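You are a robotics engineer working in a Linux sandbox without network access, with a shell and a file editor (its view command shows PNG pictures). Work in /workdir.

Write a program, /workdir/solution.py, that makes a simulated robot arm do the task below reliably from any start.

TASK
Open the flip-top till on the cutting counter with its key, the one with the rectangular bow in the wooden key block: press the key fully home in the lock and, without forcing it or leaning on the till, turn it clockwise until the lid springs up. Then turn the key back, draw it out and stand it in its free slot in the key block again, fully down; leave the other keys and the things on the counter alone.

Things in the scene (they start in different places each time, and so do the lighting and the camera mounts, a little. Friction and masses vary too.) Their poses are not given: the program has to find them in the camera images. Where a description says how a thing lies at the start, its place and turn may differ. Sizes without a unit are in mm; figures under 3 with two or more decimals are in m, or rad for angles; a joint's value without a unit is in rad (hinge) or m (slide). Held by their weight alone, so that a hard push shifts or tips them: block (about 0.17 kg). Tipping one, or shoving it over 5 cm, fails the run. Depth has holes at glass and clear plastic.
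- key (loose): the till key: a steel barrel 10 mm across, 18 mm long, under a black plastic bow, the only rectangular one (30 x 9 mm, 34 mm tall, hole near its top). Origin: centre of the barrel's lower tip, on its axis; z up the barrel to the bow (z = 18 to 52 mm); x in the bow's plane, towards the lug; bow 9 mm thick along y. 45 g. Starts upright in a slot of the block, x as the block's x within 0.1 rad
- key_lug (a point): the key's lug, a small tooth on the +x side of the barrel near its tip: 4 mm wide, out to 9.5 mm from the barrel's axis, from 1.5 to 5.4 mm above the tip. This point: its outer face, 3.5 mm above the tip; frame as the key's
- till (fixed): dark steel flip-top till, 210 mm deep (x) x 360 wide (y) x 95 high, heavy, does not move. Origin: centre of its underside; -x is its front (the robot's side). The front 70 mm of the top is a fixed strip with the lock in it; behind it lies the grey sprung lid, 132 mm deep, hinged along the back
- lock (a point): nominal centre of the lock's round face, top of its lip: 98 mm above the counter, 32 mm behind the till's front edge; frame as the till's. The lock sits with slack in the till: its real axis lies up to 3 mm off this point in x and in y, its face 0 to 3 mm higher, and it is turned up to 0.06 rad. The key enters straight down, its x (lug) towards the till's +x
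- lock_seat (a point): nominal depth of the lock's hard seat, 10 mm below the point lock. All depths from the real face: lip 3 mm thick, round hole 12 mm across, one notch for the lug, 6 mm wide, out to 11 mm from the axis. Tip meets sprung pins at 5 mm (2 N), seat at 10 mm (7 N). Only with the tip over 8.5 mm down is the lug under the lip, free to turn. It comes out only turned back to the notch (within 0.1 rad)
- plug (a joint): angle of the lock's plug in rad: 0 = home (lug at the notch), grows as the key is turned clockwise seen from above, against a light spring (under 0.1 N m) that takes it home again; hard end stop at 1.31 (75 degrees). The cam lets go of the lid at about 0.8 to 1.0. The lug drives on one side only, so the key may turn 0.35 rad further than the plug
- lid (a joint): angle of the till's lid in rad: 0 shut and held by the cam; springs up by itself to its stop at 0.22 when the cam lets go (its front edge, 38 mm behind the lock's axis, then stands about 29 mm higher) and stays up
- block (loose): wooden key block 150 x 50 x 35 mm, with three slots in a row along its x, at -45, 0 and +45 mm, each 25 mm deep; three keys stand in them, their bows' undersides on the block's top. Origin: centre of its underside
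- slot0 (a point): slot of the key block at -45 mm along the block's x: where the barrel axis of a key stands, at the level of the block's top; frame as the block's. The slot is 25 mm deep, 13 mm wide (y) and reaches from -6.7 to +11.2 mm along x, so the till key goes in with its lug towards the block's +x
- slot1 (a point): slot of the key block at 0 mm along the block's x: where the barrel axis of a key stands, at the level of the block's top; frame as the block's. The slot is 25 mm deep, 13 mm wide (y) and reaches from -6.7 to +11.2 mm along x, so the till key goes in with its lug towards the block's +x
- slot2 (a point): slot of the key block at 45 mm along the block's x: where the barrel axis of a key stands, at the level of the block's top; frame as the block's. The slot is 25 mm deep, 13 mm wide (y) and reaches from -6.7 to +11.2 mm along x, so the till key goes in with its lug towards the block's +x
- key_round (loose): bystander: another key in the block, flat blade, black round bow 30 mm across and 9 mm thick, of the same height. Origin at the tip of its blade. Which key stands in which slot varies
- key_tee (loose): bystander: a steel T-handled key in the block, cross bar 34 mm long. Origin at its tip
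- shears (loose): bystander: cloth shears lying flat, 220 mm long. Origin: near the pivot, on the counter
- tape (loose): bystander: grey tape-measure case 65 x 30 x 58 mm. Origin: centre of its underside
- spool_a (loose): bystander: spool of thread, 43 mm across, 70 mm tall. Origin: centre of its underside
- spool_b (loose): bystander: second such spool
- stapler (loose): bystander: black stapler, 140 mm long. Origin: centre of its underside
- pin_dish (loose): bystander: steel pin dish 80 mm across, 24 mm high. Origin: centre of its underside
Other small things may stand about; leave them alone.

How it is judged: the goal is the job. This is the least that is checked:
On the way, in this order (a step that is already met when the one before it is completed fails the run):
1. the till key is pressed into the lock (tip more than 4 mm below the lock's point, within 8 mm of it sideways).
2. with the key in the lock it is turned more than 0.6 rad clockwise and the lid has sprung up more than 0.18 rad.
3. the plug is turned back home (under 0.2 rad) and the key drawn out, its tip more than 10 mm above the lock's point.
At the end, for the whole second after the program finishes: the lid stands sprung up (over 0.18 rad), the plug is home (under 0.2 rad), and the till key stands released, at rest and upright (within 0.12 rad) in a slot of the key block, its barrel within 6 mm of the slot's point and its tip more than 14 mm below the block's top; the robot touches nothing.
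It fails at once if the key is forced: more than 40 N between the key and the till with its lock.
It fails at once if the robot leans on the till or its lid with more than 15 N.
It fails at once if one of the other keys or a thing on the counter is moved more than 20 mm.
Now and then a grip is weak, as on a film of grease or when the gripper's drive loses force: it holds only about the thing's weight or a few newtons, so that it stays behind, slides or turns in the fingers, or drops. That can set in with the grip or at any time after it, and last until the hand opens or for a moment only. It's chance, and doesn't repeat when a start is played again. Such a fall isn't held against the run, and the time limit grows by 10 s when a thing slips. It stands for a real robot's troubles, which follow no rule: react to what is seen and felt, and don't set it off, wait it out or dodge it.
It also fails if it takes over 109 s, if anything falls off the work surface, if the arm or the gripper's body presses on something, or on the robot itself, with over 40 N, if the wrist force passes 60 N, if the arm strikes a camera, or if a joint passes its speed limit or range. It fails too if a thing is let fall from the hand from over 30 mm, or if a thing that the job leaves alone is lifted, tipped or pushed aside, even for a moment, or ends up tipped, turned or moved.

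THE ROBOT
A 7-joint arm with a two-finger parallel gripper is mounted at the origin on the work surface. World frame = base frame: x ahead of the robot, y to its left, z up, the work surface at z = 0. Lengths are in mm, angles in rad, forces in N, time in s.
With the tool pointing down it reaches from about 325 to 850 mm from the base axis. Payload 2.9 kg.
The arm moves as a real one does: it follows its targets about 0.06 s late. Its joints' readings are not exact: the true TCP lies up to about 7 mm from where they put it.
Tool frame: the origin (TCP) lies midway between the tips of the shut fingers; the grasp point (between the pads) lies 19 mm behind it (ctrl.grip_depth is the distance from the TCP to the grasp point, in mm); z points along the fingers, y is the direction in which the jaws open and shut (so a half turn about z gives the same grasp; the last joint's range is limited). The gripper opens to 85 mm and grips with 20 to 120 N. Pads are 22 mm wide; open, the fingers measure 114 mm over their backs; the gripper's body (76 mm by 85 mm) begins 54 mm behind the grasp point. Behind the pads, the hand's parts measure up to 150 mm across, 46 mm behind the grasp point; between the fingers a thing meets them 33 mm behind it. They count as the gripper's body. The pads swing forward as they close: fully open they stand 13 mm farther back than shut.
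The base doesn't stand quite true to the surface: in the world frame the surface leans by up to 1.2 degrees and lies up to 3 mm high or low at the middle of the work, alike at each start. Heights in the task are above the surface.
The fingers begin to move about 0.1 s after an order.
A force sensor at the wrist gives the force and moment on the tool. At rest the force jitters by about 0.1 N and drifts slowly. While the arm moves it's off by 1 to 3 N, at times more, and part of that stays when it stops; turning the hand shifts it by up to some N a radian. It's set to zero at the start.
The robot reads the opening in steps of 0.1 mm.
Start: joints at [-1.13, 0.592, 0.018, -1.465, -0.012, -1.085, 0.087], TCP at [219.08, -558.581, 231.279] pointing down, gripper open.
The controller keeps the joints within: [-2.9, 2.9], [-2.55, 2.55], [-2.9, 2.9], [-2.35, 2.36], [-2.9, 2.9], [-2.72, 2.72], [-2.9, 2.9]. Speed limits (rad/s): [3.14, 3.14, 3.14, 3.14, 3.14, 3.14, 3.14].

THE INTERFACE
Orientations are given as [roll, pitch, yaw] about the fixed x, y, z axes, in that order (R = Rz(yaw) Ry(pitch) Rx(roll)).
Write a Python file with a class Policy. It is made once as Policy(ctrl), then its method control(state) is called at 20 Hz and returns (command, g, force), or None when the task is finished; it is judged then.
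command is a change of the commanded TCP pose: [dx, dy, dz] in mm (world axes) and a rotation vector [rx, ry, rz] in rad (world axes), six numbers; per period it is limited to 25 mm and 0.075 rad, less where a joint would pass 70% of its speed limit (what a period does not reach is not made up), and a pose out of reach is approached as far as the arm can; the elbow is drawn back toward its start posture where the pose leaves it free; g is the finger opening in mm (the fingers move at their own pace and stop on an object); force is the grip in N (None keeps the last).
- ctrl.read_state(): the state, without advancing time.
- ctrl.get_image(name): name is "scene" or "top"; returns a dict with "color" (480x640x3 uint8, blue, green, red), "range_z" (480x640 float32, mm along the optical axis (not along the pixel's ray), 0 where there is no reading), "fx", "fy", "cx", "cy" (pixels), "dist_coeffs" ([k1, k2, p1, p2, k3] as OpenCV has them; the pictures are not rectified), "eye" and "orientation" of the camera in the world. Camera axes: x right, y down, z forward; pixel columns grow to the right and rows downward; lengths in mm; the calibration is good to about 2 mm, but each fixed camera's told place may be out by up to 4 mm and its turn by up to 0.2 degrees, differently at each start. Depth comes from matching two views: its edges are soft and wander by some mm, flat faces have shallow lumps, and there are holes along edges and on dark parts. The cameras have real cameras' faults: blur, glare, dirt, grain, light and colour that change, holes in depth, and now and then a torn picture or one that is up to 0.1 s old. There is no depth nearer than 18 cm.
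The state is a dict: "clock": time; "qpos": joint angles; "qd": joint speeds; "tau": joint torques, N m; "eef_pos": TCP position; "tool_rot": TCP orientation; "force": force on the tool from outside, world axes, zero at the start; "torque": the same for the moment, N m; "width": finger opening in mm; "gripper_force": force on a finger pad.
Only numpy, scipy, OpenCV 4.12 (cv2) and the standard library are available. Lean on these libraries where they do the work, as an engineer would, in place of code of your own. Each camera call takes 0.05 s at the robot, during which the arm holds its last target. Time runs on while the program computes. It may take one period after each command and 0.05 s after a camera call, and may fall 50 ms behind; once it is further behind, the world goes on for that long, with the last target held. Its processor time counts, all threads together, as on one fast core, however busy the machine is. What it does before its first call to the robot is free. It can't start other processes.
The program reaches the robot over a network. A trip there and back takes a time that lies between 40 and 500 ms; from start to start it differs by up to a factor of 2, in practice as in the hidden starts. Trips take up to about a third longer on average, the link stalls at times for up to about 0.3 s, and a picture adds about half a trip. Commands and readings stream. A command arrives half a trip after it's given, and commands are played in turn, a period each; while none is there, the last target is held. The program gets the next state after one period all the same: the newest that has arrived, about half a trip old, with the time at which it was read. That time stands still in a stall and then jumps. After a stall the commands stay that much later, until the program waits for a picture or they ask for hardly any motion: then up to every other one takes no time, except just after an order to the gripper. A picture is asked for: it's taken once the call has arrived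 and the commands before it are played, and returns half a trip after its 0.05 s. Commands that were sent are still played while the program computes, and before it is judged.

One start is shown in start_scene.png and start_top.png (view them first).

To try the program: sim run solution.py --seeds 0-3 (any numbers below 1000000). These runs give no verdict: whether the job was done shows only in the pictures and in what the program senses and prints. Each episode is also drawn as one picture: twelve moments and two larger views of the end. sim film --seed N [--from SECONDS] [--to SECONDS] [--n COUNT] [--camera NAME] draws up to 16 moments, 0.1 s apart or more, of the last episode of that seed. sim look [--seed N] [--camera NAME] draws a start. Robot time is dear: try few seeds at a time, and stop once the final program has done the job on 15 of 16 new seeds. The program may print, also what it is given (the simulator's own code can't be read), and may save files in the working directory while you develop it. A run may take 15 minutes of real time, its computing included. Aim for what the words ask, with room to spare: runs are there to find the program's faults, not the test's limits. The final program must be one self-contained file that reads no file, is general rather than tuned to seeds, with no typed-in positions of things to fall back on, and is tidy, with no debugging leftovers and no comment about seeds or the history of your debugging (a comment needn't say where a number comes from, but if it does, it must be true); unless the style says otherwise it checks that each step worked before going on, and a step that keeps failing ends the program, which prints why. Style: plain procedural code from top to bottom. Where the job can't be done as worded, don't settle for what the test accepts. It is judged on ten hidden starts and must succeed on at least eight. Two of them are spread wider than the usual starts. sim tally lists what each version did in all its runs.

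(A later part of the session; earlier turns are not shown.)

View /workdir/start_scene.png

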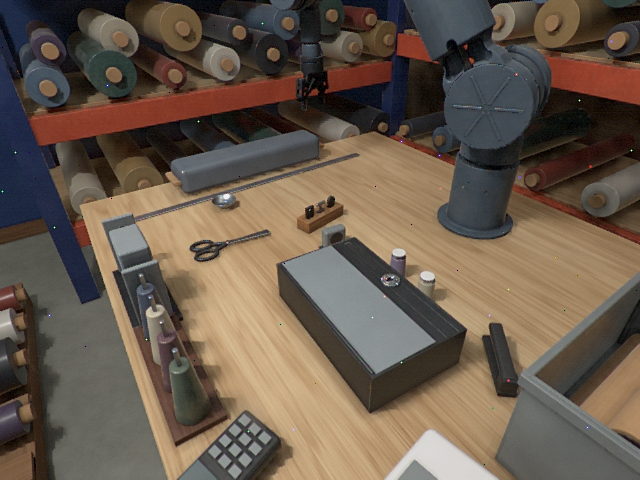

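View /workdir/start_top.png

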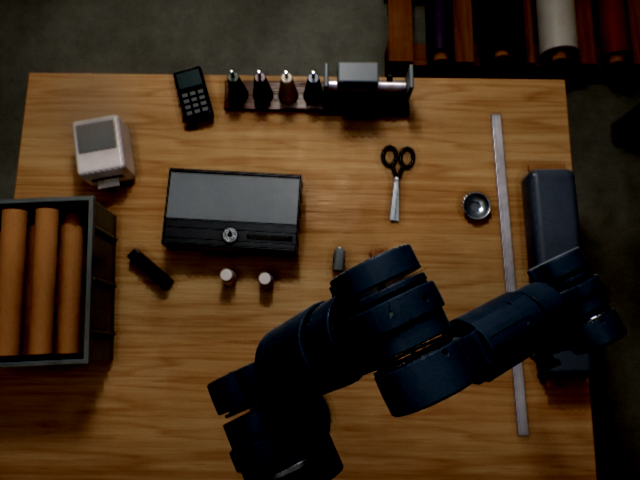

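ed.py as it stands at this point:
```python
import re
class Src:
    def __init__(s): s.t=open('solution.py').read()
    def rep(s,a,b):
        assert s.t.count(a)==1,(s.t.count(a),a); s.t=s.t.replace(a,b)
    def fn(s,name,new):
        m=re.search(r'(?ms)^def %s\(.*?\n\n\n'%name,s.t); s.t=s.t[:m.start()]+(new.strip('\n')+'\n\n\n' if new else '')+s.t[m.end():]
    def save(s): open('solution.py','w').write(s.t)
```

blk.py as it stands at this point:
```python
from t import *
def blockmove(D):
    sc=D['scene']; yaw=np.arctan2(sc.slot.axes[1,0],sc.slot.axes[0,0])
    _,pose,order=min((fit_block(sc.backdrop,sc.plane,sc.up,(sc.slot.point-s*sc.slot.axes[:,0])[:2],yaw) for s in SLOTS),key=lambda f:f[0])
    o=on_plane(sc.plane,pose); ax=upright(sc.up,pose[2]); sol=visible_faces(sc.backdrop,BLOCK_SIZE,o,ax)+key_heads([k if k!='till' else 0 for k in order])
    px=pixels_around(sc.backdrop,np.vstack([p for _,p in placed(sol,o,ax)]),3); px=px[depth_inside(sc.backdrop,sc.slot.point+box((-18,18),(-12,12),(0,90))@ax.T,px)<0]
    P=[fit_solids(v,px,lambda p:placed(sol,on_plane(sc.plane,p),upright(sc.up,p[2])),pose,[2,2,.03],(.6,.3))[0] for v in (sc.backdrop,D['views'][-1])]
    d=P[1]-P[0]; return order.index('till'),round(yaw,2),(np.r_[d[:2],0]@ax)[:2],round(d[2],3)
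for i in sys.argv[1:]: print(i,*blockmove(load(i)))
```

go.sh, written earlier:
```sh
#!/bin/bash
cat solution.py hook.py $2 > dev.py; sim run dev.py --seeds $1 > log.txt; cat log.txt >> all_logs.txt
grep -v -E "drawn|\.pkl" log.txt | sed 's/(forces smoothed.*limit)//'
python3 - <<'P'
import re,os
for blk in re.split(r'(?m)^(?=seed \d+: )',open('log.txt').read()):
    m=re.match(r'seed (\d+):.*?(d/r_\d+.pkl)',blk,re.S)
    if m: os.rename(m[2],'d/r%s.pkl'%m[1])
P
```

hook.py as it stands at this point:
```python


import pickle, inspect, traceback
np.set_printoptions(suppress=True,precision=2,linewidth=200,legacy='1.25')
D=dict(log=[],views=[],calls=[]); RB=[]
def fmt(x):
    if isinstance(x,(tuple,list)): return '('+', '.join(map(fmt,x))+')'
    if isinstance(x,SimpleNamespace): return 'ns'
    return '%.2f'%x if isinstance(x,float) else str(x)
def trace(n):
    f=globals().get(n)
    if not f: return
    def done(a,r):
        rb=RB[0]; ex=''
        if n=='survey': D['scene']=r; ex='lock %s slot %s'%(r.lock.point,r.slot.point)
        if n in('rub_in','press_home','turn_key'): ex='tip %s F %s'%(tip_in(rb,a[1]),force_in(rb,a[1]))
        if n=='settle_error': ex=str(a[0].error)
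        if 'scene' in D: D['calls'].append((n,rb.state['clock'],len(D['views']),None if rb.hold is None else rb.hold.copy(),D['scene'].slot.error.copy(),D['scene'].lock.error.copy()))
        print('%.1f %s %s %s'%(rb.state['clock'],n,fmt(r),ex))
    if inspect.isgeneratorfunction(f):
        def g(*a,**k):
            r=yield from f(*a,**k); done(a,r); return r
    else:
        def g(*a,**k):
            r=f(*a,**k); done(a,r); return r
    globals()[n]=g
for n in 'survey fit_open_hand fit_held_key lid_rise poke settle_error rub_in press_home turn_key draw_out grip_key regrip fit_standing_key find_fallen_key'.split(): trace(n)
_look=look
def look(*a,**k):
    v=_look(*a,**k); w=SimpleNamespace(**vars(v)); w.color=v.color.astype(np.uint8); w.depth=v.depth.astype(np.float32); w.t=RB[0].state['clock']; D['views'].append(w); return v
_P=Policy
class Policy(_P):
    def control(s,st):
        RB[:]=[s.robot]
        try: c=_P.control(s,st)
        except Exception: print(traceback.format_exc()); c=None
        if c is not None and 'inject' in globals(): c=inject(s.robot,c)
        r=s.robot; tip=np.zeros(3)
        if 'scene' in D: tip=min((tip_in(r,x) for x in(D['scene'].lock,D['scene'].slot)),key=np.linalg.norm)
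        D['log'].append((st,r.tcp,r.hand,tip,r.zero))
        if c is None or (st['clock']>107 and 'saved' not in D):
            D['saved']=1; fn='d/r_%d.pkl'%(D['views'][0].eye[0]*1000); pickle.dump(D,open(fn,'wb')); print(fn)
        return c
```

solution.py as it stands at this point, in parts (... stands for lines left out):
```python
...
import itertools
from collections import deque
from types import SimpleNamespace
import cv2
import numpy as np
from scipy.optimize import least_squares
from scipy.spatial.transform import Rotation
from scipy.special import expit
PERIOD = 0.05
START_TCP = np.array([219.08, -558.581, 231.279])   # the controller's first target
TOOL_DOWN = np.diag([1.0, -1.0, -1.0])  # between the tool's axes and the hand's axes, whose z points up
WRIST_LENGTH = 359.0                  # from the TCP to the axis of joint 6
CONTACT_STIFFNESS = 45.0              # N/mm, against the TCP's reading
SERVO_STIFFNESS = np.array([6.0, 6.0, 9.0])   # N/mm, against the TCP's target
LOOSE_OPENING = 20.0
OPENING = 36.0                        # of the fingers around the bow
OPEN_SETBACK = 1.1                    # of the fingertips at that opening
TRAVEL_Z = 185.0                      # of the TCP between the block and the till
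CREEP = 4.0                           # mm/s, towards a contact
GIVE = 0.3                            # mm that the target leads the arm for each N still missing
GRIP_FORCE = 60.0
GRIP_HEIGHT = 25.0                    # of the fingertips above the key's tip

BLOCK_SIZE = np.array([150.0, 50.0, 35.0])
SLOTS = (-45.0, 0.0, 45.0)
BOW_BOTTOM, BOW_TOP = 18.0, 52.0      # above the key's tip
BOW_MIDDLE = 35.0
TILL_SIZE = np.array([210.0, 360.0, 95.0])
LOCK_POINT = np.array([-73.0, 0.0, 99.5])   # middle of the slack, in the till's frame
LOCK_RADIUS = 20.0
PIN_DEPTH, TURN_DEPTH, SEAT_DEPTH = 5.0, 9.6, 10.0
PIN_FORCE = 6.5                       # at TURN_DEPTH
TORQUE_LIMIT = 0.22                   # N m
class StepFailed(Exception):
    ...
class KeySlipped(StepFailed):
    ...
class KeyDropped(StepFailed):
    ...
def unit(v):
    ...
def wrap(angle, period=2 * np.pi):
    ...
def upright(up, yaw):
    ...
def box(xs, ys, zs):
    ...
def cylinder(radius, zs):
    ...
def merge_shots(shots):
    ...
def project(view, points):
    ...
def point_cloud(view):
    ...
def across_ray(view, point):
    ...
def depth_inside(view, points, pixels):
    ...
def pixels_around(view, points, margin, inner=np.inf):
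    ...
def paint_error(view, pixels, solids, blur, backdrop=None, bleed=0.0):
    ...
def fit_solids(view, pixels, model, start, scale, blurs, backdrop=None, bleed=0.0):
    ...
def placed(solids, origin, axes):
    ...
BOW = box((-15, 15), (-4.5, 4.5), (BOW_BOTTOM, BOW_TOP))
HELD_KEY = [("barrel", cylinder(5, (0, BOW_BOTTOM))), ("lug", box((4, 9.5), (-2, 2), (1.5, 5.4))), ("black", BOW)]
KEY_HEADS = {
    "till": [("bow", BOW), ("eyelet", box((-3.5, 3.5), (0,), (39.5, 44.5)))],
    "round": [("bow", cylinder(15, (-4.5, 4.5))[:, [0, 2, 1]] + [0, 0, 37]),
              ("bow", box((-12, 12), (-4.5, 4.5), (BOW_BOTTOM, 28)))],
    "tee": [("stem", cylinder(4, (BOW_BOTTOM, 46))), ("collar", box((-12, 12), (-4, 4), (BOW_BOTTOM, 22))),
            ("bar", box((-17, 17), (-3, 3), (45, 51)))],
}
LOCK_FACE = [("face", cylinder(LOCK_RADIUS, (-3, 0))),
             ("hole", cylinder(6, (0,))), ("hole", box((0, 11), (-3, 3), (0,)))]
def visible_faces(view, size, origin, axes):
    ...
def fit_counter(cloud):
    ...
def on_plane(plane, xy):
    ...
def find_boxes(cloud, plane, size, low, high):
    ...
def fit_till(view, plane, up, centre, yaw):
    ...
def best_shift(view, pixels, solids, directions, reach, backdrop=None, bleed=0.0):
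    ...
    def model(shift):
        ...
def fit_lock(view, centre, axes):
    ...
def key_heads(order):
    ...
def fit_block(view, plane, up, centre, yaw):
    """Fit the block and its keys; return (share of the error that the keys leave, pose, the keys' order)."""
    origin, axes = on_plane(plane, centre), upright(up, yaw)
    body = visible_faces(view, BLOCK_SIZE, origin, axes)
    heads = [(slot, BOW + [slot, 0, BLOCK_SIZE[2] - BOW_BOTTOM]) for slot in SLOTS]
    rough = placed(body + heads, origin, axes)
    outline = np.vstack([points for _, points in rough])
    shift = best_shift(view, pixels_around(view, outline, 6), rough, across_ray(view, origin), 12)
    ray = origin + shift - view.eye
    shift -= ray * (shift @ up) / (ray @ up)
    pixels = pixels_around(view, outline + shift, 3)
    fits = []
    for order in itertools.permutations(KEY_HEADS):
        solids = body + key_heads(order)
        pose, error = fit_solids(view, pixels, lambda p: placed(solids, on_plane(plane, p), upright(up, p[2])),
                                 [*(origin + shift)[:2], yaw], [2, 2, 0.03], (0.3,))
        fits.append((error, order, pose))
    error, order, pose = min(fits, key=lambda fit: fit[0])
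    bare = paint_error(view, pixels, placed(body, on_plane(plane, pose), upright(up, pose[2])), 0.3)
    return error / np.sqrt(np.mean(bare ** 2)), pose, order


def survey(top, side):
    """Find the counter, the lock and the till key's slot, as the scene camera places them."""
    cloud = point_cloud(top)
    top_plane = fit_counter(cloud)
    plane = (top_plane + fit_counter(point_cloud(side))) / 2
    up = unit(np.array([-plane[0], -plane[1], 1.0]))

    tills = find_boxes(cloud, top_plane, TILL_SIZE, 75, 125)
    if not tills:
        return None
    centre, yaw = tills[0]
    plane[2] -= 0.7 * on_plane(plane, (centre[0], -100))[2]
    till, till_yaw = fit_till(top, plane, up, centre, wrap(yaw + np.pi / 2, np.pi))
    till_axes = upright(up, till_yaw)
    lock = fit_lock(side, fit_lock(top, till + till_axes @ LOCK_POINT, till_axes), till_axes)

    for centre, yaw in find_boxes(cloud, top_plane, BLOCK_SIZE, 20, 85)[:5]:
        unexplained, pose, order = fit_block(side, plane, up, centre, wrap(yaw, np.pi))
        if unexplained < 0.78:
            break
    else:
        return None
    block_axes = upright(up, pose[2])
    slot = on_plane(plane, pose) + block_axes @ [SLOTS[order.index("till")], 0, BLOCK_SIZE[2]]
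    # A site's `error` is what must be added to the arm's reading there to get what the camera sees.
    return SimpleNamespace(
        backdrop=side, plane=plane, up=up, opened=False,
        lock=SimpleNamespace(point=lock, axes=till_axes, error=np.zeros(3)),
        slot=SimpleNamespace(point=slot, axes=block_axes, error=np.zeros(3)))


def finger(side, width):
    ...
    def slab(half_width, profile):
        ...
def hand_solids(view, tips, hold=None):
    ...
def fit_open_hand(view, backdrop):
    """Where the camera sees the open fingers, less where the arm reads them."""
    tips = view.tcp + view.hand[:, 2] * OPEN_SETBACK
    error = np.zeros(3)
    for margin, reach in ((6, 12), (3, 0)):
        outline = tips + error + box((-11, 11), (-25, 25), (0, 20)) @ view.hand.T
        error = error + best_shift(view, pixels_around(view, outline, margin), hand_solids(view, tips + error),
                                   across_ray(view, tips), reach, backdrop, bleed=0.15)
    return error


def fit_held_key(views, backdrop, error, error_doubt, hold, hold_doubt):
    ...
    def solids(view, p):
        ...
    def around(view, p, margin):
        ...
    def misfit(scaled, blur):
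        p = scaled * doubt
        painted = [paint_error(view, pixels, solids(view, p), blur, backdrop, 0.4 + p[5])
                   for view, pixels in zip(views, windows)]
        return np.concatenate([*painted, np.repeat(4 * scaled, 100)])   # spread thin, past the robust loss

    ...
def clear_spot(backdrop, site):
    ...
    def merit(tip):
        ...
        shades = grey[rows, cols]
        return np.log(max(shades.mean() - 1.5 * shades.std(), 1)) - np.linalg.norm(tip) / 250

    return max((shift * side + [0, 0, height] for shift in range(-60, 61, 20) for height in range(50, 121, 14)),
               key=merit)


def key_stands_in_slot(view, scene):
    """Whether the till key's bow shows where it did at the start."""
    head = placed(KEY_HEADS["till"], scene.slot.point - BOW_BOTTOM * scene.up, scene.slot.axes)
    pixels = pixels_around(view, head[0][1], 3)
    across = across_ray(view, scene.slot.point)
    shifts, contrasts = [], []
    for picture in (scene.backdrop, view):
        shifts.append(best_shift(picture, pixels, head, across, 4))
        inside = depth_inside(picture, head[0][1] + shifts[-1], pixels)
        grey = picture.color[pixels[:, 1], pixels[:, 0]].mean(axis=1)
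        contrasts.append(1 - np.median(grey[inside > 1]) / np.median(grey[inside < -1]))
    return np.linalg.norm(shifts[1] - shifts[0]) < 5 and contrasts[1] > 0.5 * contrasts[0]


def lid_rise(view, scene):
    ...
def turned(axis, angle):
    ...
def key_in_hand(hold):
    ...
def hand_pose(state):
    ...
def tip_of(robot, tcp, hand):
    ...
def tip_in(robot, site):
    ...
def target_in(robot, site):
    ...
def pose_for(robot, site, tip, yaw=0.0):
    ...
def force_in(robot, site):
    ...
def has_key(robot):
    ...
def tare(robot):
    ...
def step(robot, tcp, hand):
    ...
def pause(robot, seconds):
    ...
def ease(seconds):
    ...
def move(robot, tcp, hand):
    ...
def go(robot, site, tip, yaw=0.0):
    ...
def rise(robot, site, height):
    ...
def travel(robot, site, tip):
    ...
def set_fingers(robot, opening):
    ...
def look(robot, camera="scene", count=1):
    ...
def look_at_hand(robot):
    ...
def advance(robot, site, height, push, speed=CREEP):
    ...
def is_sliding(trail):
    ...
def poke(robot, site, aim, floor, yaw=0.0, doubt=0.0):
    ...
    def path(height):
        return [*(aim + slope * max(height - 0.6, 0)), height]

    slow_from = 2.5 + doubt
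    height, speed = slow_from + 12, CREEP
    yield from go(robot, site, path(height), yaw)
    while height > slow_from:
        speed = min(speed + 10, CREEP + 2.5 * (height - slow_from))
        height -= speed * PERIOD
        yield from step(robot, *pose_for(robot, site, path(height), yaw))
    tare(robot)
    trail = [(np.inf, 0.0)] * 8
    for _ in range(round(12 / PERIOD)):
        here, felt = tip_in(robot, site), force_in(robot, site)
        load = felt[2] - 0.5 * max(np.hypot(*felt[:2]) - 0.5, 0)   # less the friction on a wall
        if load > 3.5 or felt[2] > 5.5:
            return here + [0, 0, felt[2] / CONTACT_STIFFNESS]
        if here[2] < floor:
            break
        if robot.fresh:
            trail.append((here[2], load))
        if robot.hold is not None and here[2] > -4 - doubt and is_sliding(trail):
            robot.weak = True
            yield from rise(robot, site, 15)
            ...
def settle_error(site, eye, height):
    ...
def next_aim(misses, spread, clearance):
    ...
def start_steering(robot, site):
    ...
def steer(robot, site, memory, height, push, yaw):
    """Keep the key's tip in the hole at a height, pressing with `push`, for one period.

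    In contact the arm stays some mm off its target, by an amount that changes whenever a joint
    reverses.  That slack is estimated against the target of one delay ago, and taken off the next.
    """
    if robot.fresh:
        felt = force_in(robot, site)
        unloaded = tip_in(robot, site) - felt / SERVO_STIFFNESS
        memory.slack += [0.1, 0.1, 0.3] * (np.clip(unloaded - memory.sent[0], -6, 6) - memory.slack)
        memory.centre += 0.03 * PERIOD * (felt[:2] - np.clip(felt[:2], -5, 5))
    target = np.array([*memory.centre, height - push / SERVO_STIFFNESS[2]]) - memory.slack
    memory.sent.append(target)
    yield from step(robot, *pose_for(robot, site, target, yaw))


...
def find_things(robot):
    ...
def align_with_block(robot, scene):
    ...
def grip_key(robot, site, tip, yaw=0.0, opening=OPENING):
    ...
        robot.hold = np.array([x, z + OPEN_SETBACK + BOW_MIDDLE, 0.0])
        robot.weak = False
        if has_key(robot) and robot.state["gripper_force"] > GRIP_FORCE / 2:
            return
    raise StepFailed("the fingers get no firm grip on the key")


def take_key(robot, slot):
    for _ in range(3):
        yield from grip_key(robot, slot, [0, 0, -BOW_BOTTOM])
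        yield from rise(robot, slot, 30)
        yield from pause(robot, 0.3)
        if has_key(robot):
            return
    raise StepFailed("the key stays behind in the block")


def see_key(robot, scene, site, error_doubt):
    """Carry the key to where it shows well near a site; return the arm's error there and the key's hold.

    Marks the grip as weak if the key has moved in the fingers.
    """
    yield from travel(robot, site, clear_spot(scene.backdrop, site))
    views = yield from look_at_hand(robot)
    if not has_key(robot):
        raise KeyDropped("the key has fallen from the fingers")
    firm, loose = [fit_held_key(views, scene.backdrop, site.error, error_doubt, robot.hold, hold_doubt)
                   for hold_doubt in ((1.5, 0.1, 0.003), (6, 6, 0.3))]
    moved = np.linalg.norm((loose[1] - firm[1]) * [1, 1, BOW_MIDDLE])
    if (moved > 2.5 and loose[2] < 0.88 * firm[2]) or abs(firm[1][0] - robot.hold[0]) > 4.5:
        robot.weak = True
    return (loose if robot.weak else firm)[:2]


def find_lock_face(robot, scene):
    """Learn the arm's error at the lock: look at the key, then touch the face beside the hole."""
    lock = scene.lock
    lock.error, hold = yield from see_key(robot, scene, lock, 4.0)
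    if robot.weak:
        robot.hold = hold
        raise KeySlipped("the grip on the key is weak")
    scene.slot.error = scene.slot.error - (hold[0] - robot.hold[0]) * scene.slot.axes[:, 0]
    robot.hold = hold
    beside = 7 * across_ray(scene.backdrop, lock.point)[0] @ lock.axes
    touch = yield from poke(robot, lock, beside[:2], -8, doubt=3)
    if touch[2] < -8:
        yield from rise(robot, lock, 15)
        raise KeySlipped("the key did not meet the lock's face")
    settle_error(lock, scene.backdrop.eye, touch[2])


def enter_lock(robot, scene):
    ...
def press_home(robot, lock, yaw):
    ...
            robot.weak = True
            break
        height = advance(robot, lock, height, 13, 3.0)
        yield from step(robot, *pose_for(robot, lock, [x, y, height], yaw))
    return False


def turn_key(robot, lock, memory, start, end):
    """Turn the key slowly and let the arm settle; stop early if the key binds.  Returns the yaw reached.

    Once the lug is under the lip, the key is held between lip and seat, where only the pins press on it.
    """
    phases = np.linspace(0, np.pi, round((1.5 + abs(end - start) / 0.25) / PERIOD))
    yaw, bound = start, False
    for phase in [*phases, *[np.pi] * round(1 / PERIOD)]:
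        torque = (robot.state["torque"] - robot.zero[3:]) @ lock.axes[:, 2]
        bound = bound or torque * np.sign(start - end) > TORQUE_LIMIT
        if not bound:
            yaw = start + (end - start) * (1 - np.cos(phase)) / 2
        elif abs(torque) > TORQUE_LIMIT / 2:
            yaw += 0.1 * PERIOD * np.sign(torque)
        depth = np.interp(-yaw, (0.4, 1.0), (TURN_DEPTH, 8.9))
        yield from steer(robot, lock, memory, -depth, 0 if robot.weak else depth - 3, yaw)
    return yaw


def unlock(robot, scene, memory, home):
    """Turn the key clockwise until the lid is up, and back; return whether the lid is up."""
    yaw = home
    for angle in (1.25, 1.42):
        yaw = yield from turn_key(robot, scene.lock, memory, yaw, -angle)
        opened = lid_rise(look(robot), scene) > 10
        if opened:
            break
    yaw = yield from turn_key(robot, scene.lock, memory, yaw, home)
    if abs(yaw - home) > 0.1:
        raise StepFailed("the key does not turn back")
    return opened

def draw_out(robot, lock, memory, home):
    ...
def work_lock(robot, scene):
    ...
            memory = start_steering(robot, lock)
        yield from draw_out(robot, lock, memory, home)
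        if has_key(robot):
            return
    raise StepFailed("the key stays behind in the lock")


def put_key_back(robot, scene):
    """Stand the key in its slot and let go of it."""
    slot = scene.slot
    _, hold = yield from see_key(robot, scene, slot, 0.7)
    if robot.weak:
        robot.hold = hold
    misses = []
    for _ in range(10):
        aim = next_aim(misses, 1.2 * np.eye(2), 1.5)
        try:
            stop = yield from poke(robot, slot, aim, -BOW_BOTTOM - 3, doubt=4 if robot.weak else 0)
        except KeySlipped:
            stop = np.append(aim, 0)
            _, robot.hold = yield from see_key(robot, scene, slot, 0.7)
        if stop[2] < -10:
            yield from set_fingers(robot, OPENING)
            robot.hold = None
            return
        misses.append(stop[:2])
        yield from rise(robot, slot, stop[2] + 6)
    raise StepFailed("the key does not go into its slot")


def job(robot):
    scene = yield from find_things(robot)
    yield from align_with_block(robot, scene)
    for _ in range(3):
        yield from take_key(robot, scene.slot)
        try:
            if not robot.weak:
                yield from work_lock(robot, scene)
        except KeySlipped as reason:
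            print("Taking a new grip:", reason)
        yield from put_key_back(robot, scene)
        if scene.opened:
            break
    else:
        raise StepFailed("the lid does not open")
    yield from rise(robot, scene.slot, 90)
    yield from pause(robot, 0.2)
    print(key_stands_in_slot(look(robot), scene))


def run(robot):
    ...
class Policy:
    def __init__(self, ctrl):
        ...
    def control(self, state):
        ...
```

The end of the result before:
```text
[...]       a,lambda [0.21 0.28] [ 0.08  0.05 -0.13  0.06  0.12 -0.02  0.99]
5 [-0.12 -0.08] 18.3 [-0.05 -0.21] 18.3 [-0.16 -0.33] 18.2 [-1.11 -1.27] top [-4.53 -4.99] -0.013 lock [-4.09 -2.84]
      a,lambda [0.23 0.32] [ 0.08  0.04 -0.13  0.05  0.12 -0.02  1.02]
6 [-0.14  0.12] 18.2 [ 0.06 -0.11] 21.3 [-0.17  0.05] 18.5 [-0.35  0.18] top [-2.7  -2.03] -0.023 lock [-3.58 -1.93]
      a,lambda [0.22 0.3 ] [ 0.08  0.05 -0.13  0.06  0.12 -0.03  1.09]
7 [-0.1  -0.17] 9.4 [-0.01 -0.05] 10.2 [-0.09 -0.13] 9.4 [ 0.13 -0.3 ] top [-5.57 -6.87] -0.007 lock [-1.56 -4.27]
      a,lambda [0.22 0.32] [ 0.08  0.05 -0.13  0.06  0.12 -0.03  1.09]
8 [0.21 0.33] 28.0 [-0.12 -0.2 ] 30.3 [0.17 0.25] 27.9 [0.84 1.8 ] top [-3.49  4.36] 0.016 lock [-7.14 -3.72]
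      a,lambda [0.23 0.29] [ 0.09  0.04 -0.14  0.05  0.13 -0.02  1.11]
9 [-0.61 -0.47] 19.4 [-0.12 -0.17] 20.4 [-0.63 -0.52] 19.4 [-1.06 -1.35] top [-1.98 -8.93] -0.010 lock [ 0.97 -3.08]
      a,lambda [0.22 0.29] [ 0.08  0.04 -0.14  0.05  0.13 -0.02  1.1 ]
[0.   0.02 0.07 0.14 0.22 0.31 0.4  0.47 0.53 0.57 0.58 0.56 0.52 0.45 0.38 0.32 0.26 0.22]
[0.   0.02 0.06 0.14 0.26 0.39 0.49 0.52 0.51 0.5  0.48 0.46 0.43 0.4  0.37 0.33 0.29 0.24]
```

```bash
cd /workdir; python3 - <<'E'
from ed import *
s=Src()
s.rep("backdrop, bleed=0.15)","backdrop, BLEED)")
s.rep("0.4 + p[5]","BLEED + p[5]")
s.rep("GRIP_FORCE = 60.0\n","BLEED = 0.4                           # pixels that a light ground eats into the outline of the black hand\nGRIP_FORCE = 60.0\n")
s.rep("[2, 2, 0.03], (0.3,))","[2, 2, 0.03], (0.3,), bleed=0.25)")
s.rep("upright(up, pose[2])), 0.3)","upright(up, pose[2])), 0.3, bleed=0.25)")
s.rep("plane=plane, up=up, opened=False,","plane=plane, up=up, block=pose, order=order, opened=False,")
s.rep("def key_stands_in_slot(",'''def slot_shift(view, scene):
    """How far the till key's slot has moved since the start, in the block's frame."""
    def with_block(solids, pose):
        return placed(solids, on_plane(scene.plane, pose), upright(scene.up, pose[2]))

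    solids = visible_faces(view, BLOCK_SIZE, scene.slot.point, scene.slot.axes)
    solids += key_heads([kind if kind != "till" else None for kind in scene.order])
    pixels = pixels_around(view, np.vstack([points for _, points in with_block(solids, scene.block)]), 2)
    column = scene.slot.point + box((-18, 18), (-12, 12), (0, 90)) @ scene.slot.axes.T
    pixels = pixels[depth_inside(view, column, pixels) < 0]
    places = []
    for picture in (scene.backdrop, view):
        pose, _ = fit_solids(picture, pixels, lambda p: with_block(solids, p), scene.block, [2, 2, 0.03], (0.6, 0.25),
                             bleed=0.25)
        places.append(on_plane(scene.plane, pose) + SLOTS[scene.order.index("till")] * upright(scene.up, pose[2])[:, 0])
    return ((places[1] - places[0]) @ scene.slot.axes)[:2]


def key_stands_in_slot(''')
s.rep('''        memory.centre += 0.03''','''        memory.slack[2] = min(memory.slack[2], 1.0)   # a stuck arm that is sent deep lunges when it comes free
        memory.centre += 0.03''')
s.fn('turn_key','''
def turn_key(robot, lock, memory, start, end):
    """Turn the key slowly; back off if it binds.  Returns the yaw reached.

    The elbow swings out as the hand turns and is drawn back as it slows, which reverses every
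    joint and jolts the tip.  A long run-out at the far end keeps that jolt small.
    """
    if end < start:
        seconds, speeds = 2 + (start - end) / 0.22, (0, 0.3, 0.8, 1, 0.85, 0.45, 0.38, 0.31, 0.24, 0.17, 0.05)
    else:
        seconds, speeds = 1.5 + (end - start) / 0.3, (0, 0.7, 1, 1, 0.7, 0)
    rates = np.interp(np.linspace(0, 1, round(seconds / PERIOD)), np.linspace(0, 1, len(speeds)), speeds)
    yaw, bound = start, False
    for share in np.cumsum(rates) / rates.sum():
        torque = (robot.state["torque"] - robot.zero[3:]) @ lock.axes[:, 2] * np.sign(start - end)
        bound = bound or torque > TORQUE_LIMIT
        if not bound:
            yaw = start + (end - start) * share
        elif torque > TORQUE_LIMIT / 2:
            yaw += 0.3 * PERIOD * np.sign(start - end)
        else:
            break
        # Once the lug is under the lip, the key is held between lip and seat.
        depth = np.interp(-yaw, (0.4, 1.0), (TURN_DEPTH, 9.0))
        yield from steer(robot, lock, memory, -depth, 0 if robot.weak else depth - 3, yaw)
    return yaw
''')
s.fn('take_key','''
def take_key(robot, slot):
    """Grip the key and ease it out of its slot: a brisk start would swing the hand and drag the block."""
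    for _ in range(4):
        yield from grip_key(robot, slot, [*slot.centre, -BOW_BOTTOM])
        x, y, height = target_in(robot, slot)
        while height < 2 and not (robot.weak and height < -8):
            risen = max(tip_in(robot, slot)[2] + BOW_BOTTOM - 2, 0)
            height += (3.5 + 2 * risen) * PERIOD
            yield from step(robot, *pose_for(robot, slot, [x, y, height]))
        if height >= 2:
            yield from rise(robot, slot, 30)
            if has_key(robot):
                return
    raise StepFailed("the key stays behind in the block")
''')
s.rep("axes=block_axes, error=np.zeros(3))","axes=block_axes, error=np.zeros(3), centre=np.zeros(2))")
s.rep('''        if robot.hold is not None and here[2] > -4 - doubt and is_sliding(trail):
            robot.weak = True
''','''        if robot.hold is not None and (here[2] > -4 or robot.weak) and is_sliding(trail):
            robot.weak = True
            if here[2] < -12:
                break
''')
s.rep("    return (loose if robot.weak else firm)[:2]","    return *(loose if robot.weak else firm)[:2], views")
s.rep("lock.error, hold = yield","lock.error, hold, _ = yield")
s.fn('put_key_back','''
def put_key_back(robot, scene):
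    """Stand the key in its slot and let go of it."""
    slot = scene.slot
    e, hold, views = yield from see_key(robot, scene, slot, 0.7)
    print('shift', [slot_shift(v, scene) for v in views], 'seen tip', (e - slot.error) @ slot.axes + key_in_hand(hold)[0] - key_in_hand(robot.hold)[0])
    if robot.weak:
        robot.hold = hold
    misses = np.zeros((0, 2))
    for _ in range(12):
        aim = slot.centre + next_aim(misses - slot.centre, 1.2 * np.eye(2), 1.5)
        try:
            stop = yield from poke(robot, slot, aim, -BOW_BOTTOM - 3, doubt=3 if robot.weak else 0)
        except KeySlipped:
            stop = np.append(aim, 0)
            _, robot.hold, _ = yield from see_key(robot, scene, slot, 0.7)
        else:
            if stop[2] < -10:
                slot.centre = stop[:2]
                yield from set_fingers(robot, OPENING)
                robot.hold = None
                return
            if stop[2] < -1 and not robot.weak:   # the barrel is in, but the lug lies beyond the slot's end
                slot.centre = stop[:2] - [2, 0]
            yield from rise(robot, slot, stop[2] + 6)
        misses = np.vstack([misses, stop[:2]])
    raise StepFailed("the key does not go into its slot")
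''')
s.save()
E
sed -i "s/ grip_key regrip/ grip_key take_key/; s/survey fit_open_hand/survey/" hook.py; ./go.sh 1,10-16; python3 blk.py 1 10 11 12 13 14 15 16
```

```text
seed 1: ran (61.24 s, 1.58 s of it while the program computed)
  peaks : {'wrist_N': 22.5, 'joint_speed': 0.28}
  printed:
    3.0 survey ns lock [532.72  35.63 102.79] slot [ 384.26 -432.92   28.32]
    12.6 poke [ 0.01 -0.04 -2.52] 
    12.6 settle_error None [ 1.41  7.36 -1.99]
    13.9 grip_key None 
    16.7 take_key None 
    21.0 fit_held_key ([3.9  3.33 0.99], [-0.28  9.99 -0.  ], 362491.19) 
    21.0 fit_held_key ([3.94 3.38 0.89], [-0.51 10.19 -0.02], 360988.99) 
    24.3 poke [-5.09  5.08  0.29] 
    24.3 settle_error None [3.68 3.01 0.7 ]
    27.6 poke [-0.29  0.11 -3.63] 
    29.8 press_home True tip [  0.38  -0.04 -10.12] F [-0.89 -0.58  9.17]
    37.5 turn_key -1.25 tip [-0.59 -0.56 -9.42] F [ 2.98 -1.02  7.04]
    37.9 lid_rise 18.15 
    43.6 turn_key 0.00 tip [ 0.08 -0.92 -9.47] F [0.75 3.52 5.84]
    46.4 draw_out None 
    51.2 fit_held_key ([ 2.14  7.22 -2.31], [-0.35  9.98  0.  ], 131084.94) 
    51.2 fit_held_key ([ 2.09  7.17 -2.16], [-0.17  9.89  0.04], 129062.37) 
    shift [array([0.64, 1.13]), array([0.59, 1.14])] seen tip [ 0.45 -0.12 -0.32]
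    57.7 poke [ -0.01  -0.02 -18.42] 
    True
seed 10: ran (62.74 s, 1.51 s of it while the program computed)
  peaks : {'wrist_N': 28.9, 'joint_speed': 0.42}
  printed:
    3.1 survey ns lock [551.42 161.93 103.76] slot [ 393.16 -266.03   30.25]
    12.3 poke [ 0.01 -0.04  1.41] 
    12.3 settle_error None [-6.22  1.86 -2.92]
    13.8 grip_key None 
    17.0 take_key None 
    22.0 fit_held_key ([-2.01 -2.72 -2.9 ], [-1.74  9.53 -0.  ], 571947.69) 
    22.0 fit_held_key ([-1.97 -2.71 -2.95], [-1.84  9.62 -0.01], 570714.47) 
    26.0 poke [-5.78  3.74 -1.16] 
    26.0 settle_error None [-1.07 -1.69 -1.72]
    29.4 poke [-0.07  0.07 -3.77] 
    31.8 press_home True tip [  0.03   0.08 -10.04] F [ 2.17 -7.06  9.31]
    39.5 turn_key -1.25 tip [ 0.35 -0.11 -9.24] F [ 3.92 -1.33  4.4 ]
    39.9 lid_rise 18.70 
    45.6 turn_key 0.00 tip [ 0.23 -1.35 -9.49] F [-0.92  3.86  6.41]
    48.0 draw_out None 
    52.8 fit_held_key ([-5.26  1.97 -2.07], [-2.21  9.53 -0.  ], 288301.24) 
    52.8 fit_held_key ([-5.23  1.97 -2.11], [-2.62  9.45 -0.03], 286846.05) 
    shift [array([0.62, 4.24]), array([0.67, 4.2 ])] seen tip [-0.94 -0.07  0.86]
    59.2 poke [  0.52  -0.51 -18.44] 
    True
seed 11: ran (66.38 s, 1.63 s of it while the program computed)
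  peaks : {'wrist_N': 22.08, 'joint_speed': 0.3}
  printed:
    3.2 survey ns lock [510.86  67.26 101.75] slot [ 463.03 -340.74   29.65]
    12.6 poke [ 0.02 -0.01  2.45] 
    12.6 settle_error None [-3.44 -3.25 -2.24]
    14.1 grip_key None 
    17.2 take_key None 
    21.7 fit_held_key ([-0.89 -5.35 -2.51], [-0.01  9.99 -0.  ], 412414.02) 
    21.7 fit_held_key ([-0.63 -5.05 -3.13], [-0.07 11.32 -0.01], 367157.94) 
    25.8 poke [-6.3   2.89 -1.05] 
    25.8 settle_error None [-0.07 -4.29 -1.45]
    28.8 poke [ 0.59  0.21 -2.03] 
    32.2 poke [ 0.64  0.31 -3.61] 
    34.4 press_home True tip [  0.8    0.46 -10.13] F [-1.85  3.19 10.21]
    42.5 turn_key -1.25 tip [ 0.56  0.19 -9.73] F [5.1  3.96 8.02]
    42.9 lid_rise 20.12 
    48.9 turn_key 0.08 tip [ 0.98  0.31 -9.61] F [0.28 4.41 5.67]
    51.7 draw_out None 
    56.4 fit_held_key ([-2.71 -3.92 -2.09], [-0.57  9.98 -0.  ], 424963.24) 
    56.4 fit_held_key ([-2.77 -4.06 -1.79], [-0.62  9.52 -0.01], 421919.44) 
    shift [array([0.87, 2.98]), array([0.88, 2.97])] seen tip [ 0.91 -0.47  0.15]
    62.8 poke [  0.01  -0.03 -18.06] 
    True
seed 12: ran (64.77 s, 1.96 s of it while the program computed)
  peaks : {'wrist_N': 26.63, 'joint_speed': 0.35}
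  printed:
    3.1 survey ns lock [472.91 150.73 104.02] slot [ 343.16 -348.07   29.78]
    12.8 poke [ 0.01 -0.04 -0.68] 
    12.8 settle_error None [-2.08  4.36 -1.88]
    14.2 grip_key None 
    17.1 take_key None 
    21.5 fit_held_key ([ 1.63 -0.35 -1.34], [ 0.39 10.06 -0.  ], 406041.22) 
    21.5 fit_held_key ([ 1.72 -0.4  -1.41], [-0.23 10.52 -0.03], 399175.63) 
    24.9 poke [-5.59  4.17  1.08] 
    24.9 settle_error None [ 0.59 -1.37 -2.44]
    27.3 poke [ 0.28 -0.34 -0.16] 
    30.7 poke [ 0.57  1.27 -3.67] 
    32.9 press_home True tip [  0.69   1.33 -10.13] F [0.2  3.09 9.05]
    40.6 turn_key -1.25 tip [ 0.74  0.08 -9.59] F [-3.41  4.7   7.71]
    41.1 lid_rise 17.48 
    46.8 turn_key 0.00 tip [ 0.84  0.82 -9.47] F [-1.49  6.5   5.29]
    49.7 draw_out None 
    54.6 fit_held_key ([-2.43  4.37 -1.91], [ 0.   10.04 -0.  ], 299661.67) 
    54.6 fit_held_key ([-2.4   4.23 -1.68], [-0.23  9.55 -0.01], 297799.45) 
    shift [array([0.47, 3.57]), array([0.5 , 3.67])] seen tip [-0.19 -0.06 -0.05]
    61.2 poke [  0.03  -0.13 -18.12] 
    True
seed 13: ran (61.9 s, 1.43 s of it while the program computed)
  peaks : {'wrist_N': 23.31, 'joint_speed': 0.26}
  printed:
    2.9 survey ns lock [578.02 134.86 105.05] slot [ 433.91 -306.01   32.35]
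    12.2 poke [ 0.02 -0.02  1.48] 
    12.2 settle_error None [-8.37  0.47 -0.04]
    13.5 grip_key None 
    16.6 take_key None 
    21.1 fit_held_key ([-4.62 -2.56  0.06], [ 0.42 10.    0.  ], 737792.97) 
    21.1 fit_held_key ([-4.65 -2.57  0.1 ], [ 0.51 10.01  0.01], 736441.49) 
    24.8 poke [-5.93  3.45  1.45] 
    24.8 settle_error None [-5.62 -3.99 -1.42]
    28.5 poke [ 0.21 -0.36 -3.83] 
    30.4 press_home True tip [  0.17   0.22 -10.13] F [ 0.04 -0.71 10.44]
    38.1 turn_key -1.25 tip [-0.21 -0.58 -9.63] F [2.03 5.14 6.93]
    38.5 lid_rise 18.27 
    44.2 turn_key 0.00 tip [ 0.14  0.07 -9.53] F [-0.3   2.09  6.39]
    47.1 draw_out None 
    52.1 fit_held_key ([-8.29 -0.03  0.55], [-0.05 10.01  0.  ], 253346.15) 
    52.1 fit_held_key ([-8.26 -0.01  0.49], [-0.06 10.09  0.01], 252593.33) 
    shift [array([0.18, 0.63]), array([0.11, 0.58])] seen tip [ 0.19 -0.45  0.61]
    58.4 poke [  0.11  -0.34 -17.99] 
    True
seed 14: ran (63.09 s, 1.54 s of it while the program computed)
  peaks : {'wrist_N': 25.19, 'joint_speed': 0.3}
  printed:
    3.3 survey ns lock [556.1   63.22 102.55] slot [ 418.77 -317.94   30.6 ]
    13.3 poke [ 0.   -0.04 -1.8 ] 
    13.3 settle_error None [-4.31  7.91 -1.52]
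    14.6 grip_key None 
    17.4 take_key None 
    21.8 fit_held_key ([-0.49  4.42  0.05], [-4.74  9.99  0.  ], 900506.16) 
    21.8 fit_held_key ([-0.43  4.26  0.22], [-4.83  9.45  0.02], 885182.65) 
    25.0 poke [-5.    4.79  1.94] 
    25.0 settle_error None [-1.82  2.37 -1.93]
    28.6 poke [ 0.18  0.1  -3.8 ] 
    31.1 press_home True tip [  0.75   0.29 -10.1 ] F [-1.56  5.91 10.85]
    38.8 turn_key -1.25 tip [-0.38  0.08 -9.28] F [3.99 3.82 7.18]
    39.3 lid_rise 17.94 
    45.0 turn_key 0.00 tip [ 0.67  0.21 -9.67] F [-0.8   3.41  7.22]
    48.2 draw_out None 
    52.9 fit_held_key ([-0.95  9.34 -1.66], [-4.97  9.97  0.  ], 477258.16) 
    52.9 fit_held_key ([-2.11  9.94 -1.51], [-2.93 10.19  0.02], 481294.16) 
    shift [array([-0.6 ,  3.23]), array([-0.56,  3.65])] seen tip [-1.21  0.88 -0.17]
    59.5 poke [ -0.19  -0.38 -18.2 ] 
    True
seed 15: ran (78.94 s, 1.44 s of it while the program computed)
  peaks : {'wrist_N': 30.53, 'joint_speed': 0.35}
  printed:
    3.4 survey ns lock [518.76 103.21 103.11] slot [ 381.16 -388.46   28.72]
    14.0 poke [-0.22  0.12 -3.34] 
    14.0 settle_error None [-3.47 12.56 -2.18]
    15.5 grip_key None 
    18.4 take_key None 
    23.4 fit_held_key ([2.24 5.71 0.06], [ 2.13 10.11 -0.  ], 317802.13) 
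    23.4 fit_held_key ([ 2.53  6.02 -0.66], [ 2.15 11.24 -0.  ], 304811.99) 
    26.6 poke [-5.86  3.17  2.37] 
    26.6 settle_error None [ 0.27  3.31 -2.36]
    29.3 poke [-0.1   0.83 -0.12] 
    31.9 poke [ 0.14 -0.63 -0.02] 
    34.6 poke [-1.   -0.49 -0.04] 
    37.5 poke [ 1.41  0.58 -0.14] 
    40.2 poke [-0.46 -1.67 -0.01] 
    43.8 poke [ 1.11  1.77 -3.77] 
    45.8 press_home True tip [  0.84   2.34 -10.12] F [-1.55  0.98  9.24]
    53.5 turn_key -1.25 tip [ 0.75  2.65 -8.31] F [ 4.73  4.85 -0.87]
    54.0 lid_rise 18.54 
    59.7 turn_key 0.00 tip [ 1.08  2.16 -9.54] F [-1.27  4.06  6.3 ]
    62.5 draw_out None 
    68.2 fit_held_key ([-5.12 12.75 -2.74], [ 2.27 10.11 -0.  ], 106705.28) 
    68.2 fit_held_key ([-5.11 12.63 -2.48], [ 1.72  9.45 -0.05], 104752.56) 
    shift [array([1.45, 1.9 ]), array([1.43, 1.98])] seen tip [ 0.67  0.05 -0.58]
    75.2 poke [  0.62  -0.53 -18.2 ] 
    True
seed 16: ran (87.53 s, 1.44 s of it while the program computed)
  peaks : {'wrist_N': 23.16, 'joint_speed': 0.38}
  printed:
    2.8 survey ns lock [549.33  60.8  101.48] slot [ 429.06 -395.14   28.66]
    13.2 poke [ 0.01 -0.05 -5.02] 
    13.2 settle_error None [ 1.91 13.84 -2.1 ]
    14.6 grip_key None 
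    17.3 take_key None 
    21.9 fit_held_key ([5.83 9.45 0.62], [-1.9  10.15  0.  ], 83125.75) 
    21.9 fit_held_key ([ 6.09 10.01 -0.39], [-1.76 12.03  0.  ], 69218.48) 
    24.9 poke [-5.99  3.24  2.38] 
    24.9 settle_error None [ 4.04  6.82 -1.8 ]
    27.6 poke [0.04 0.28 0.01] 
    30.1 poke [-0.5  -0.13  0.01] 
    32.7 poke [ 0.03 -2.01  0.05] 
    35.5 poke [ 1.19  1.23 -0.07] 
    38.3 poke [ 1.44 -0.28  0.02] 
    41.0 poke [-0.97 -1.42  0.03] 
    43.6 poke [-0.03  1.4  -0.12] 
    46.3 poke [-1.13  0.55  0.  ] 
    48.9 poke [ 0.82 -1.32  0.05] 
    51.3 poke [-1.65  0.21  0.01] 
    54.8 poke [ 0.79  2.78 -3.61] 
    56.9 press_home True tip [  1.12   3.05 -10.07] F [0.32 1.11 9.64]
    64.6 turn_key -1.25 tip [ 0.28  2.39 -9.18] F [1.49 1.24 4.71]
    64.9 lid_rise 18.80 
    70.7 turn_key 0.00 tip [ 0.9   2.33 -9.44] F [1.46 4.81 5.23]
    73.2 draw_out None 
    77.6 fit_held_key ([ 2.84 14.31 -1.35], [-0.98 10.17  0.  ], 114645.99) 
    77.6 fit_held_key ([ 2.79 14.66 -1.95], [-0.83 11.21 -0.01], 112368.21) 
    shift [array([0.14, 2.59]), array([0.19, 2.62])] seen tip [0.19 0.25 0.77]
    84.0 poke [ -0.25   0.32 -18.32] 
    True
8 run
1 0 -0.04 [ 0.42 -0.17] -0.013
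10 0 0.21 [1.25 2.73] -0.025
11 2 -0.24 [0.99 3.26] 0.031
12 0 -0.21 [0.69 2.41] -0.066
13 1 -0.28 [0.54 0.98] -0.016
14 0 0.15 [-0.64  0.73] -0.029
15 0 -0.08 [1.78 0.91] -0.02
16 0 0.25 [0.13 1.39] -0.018
```

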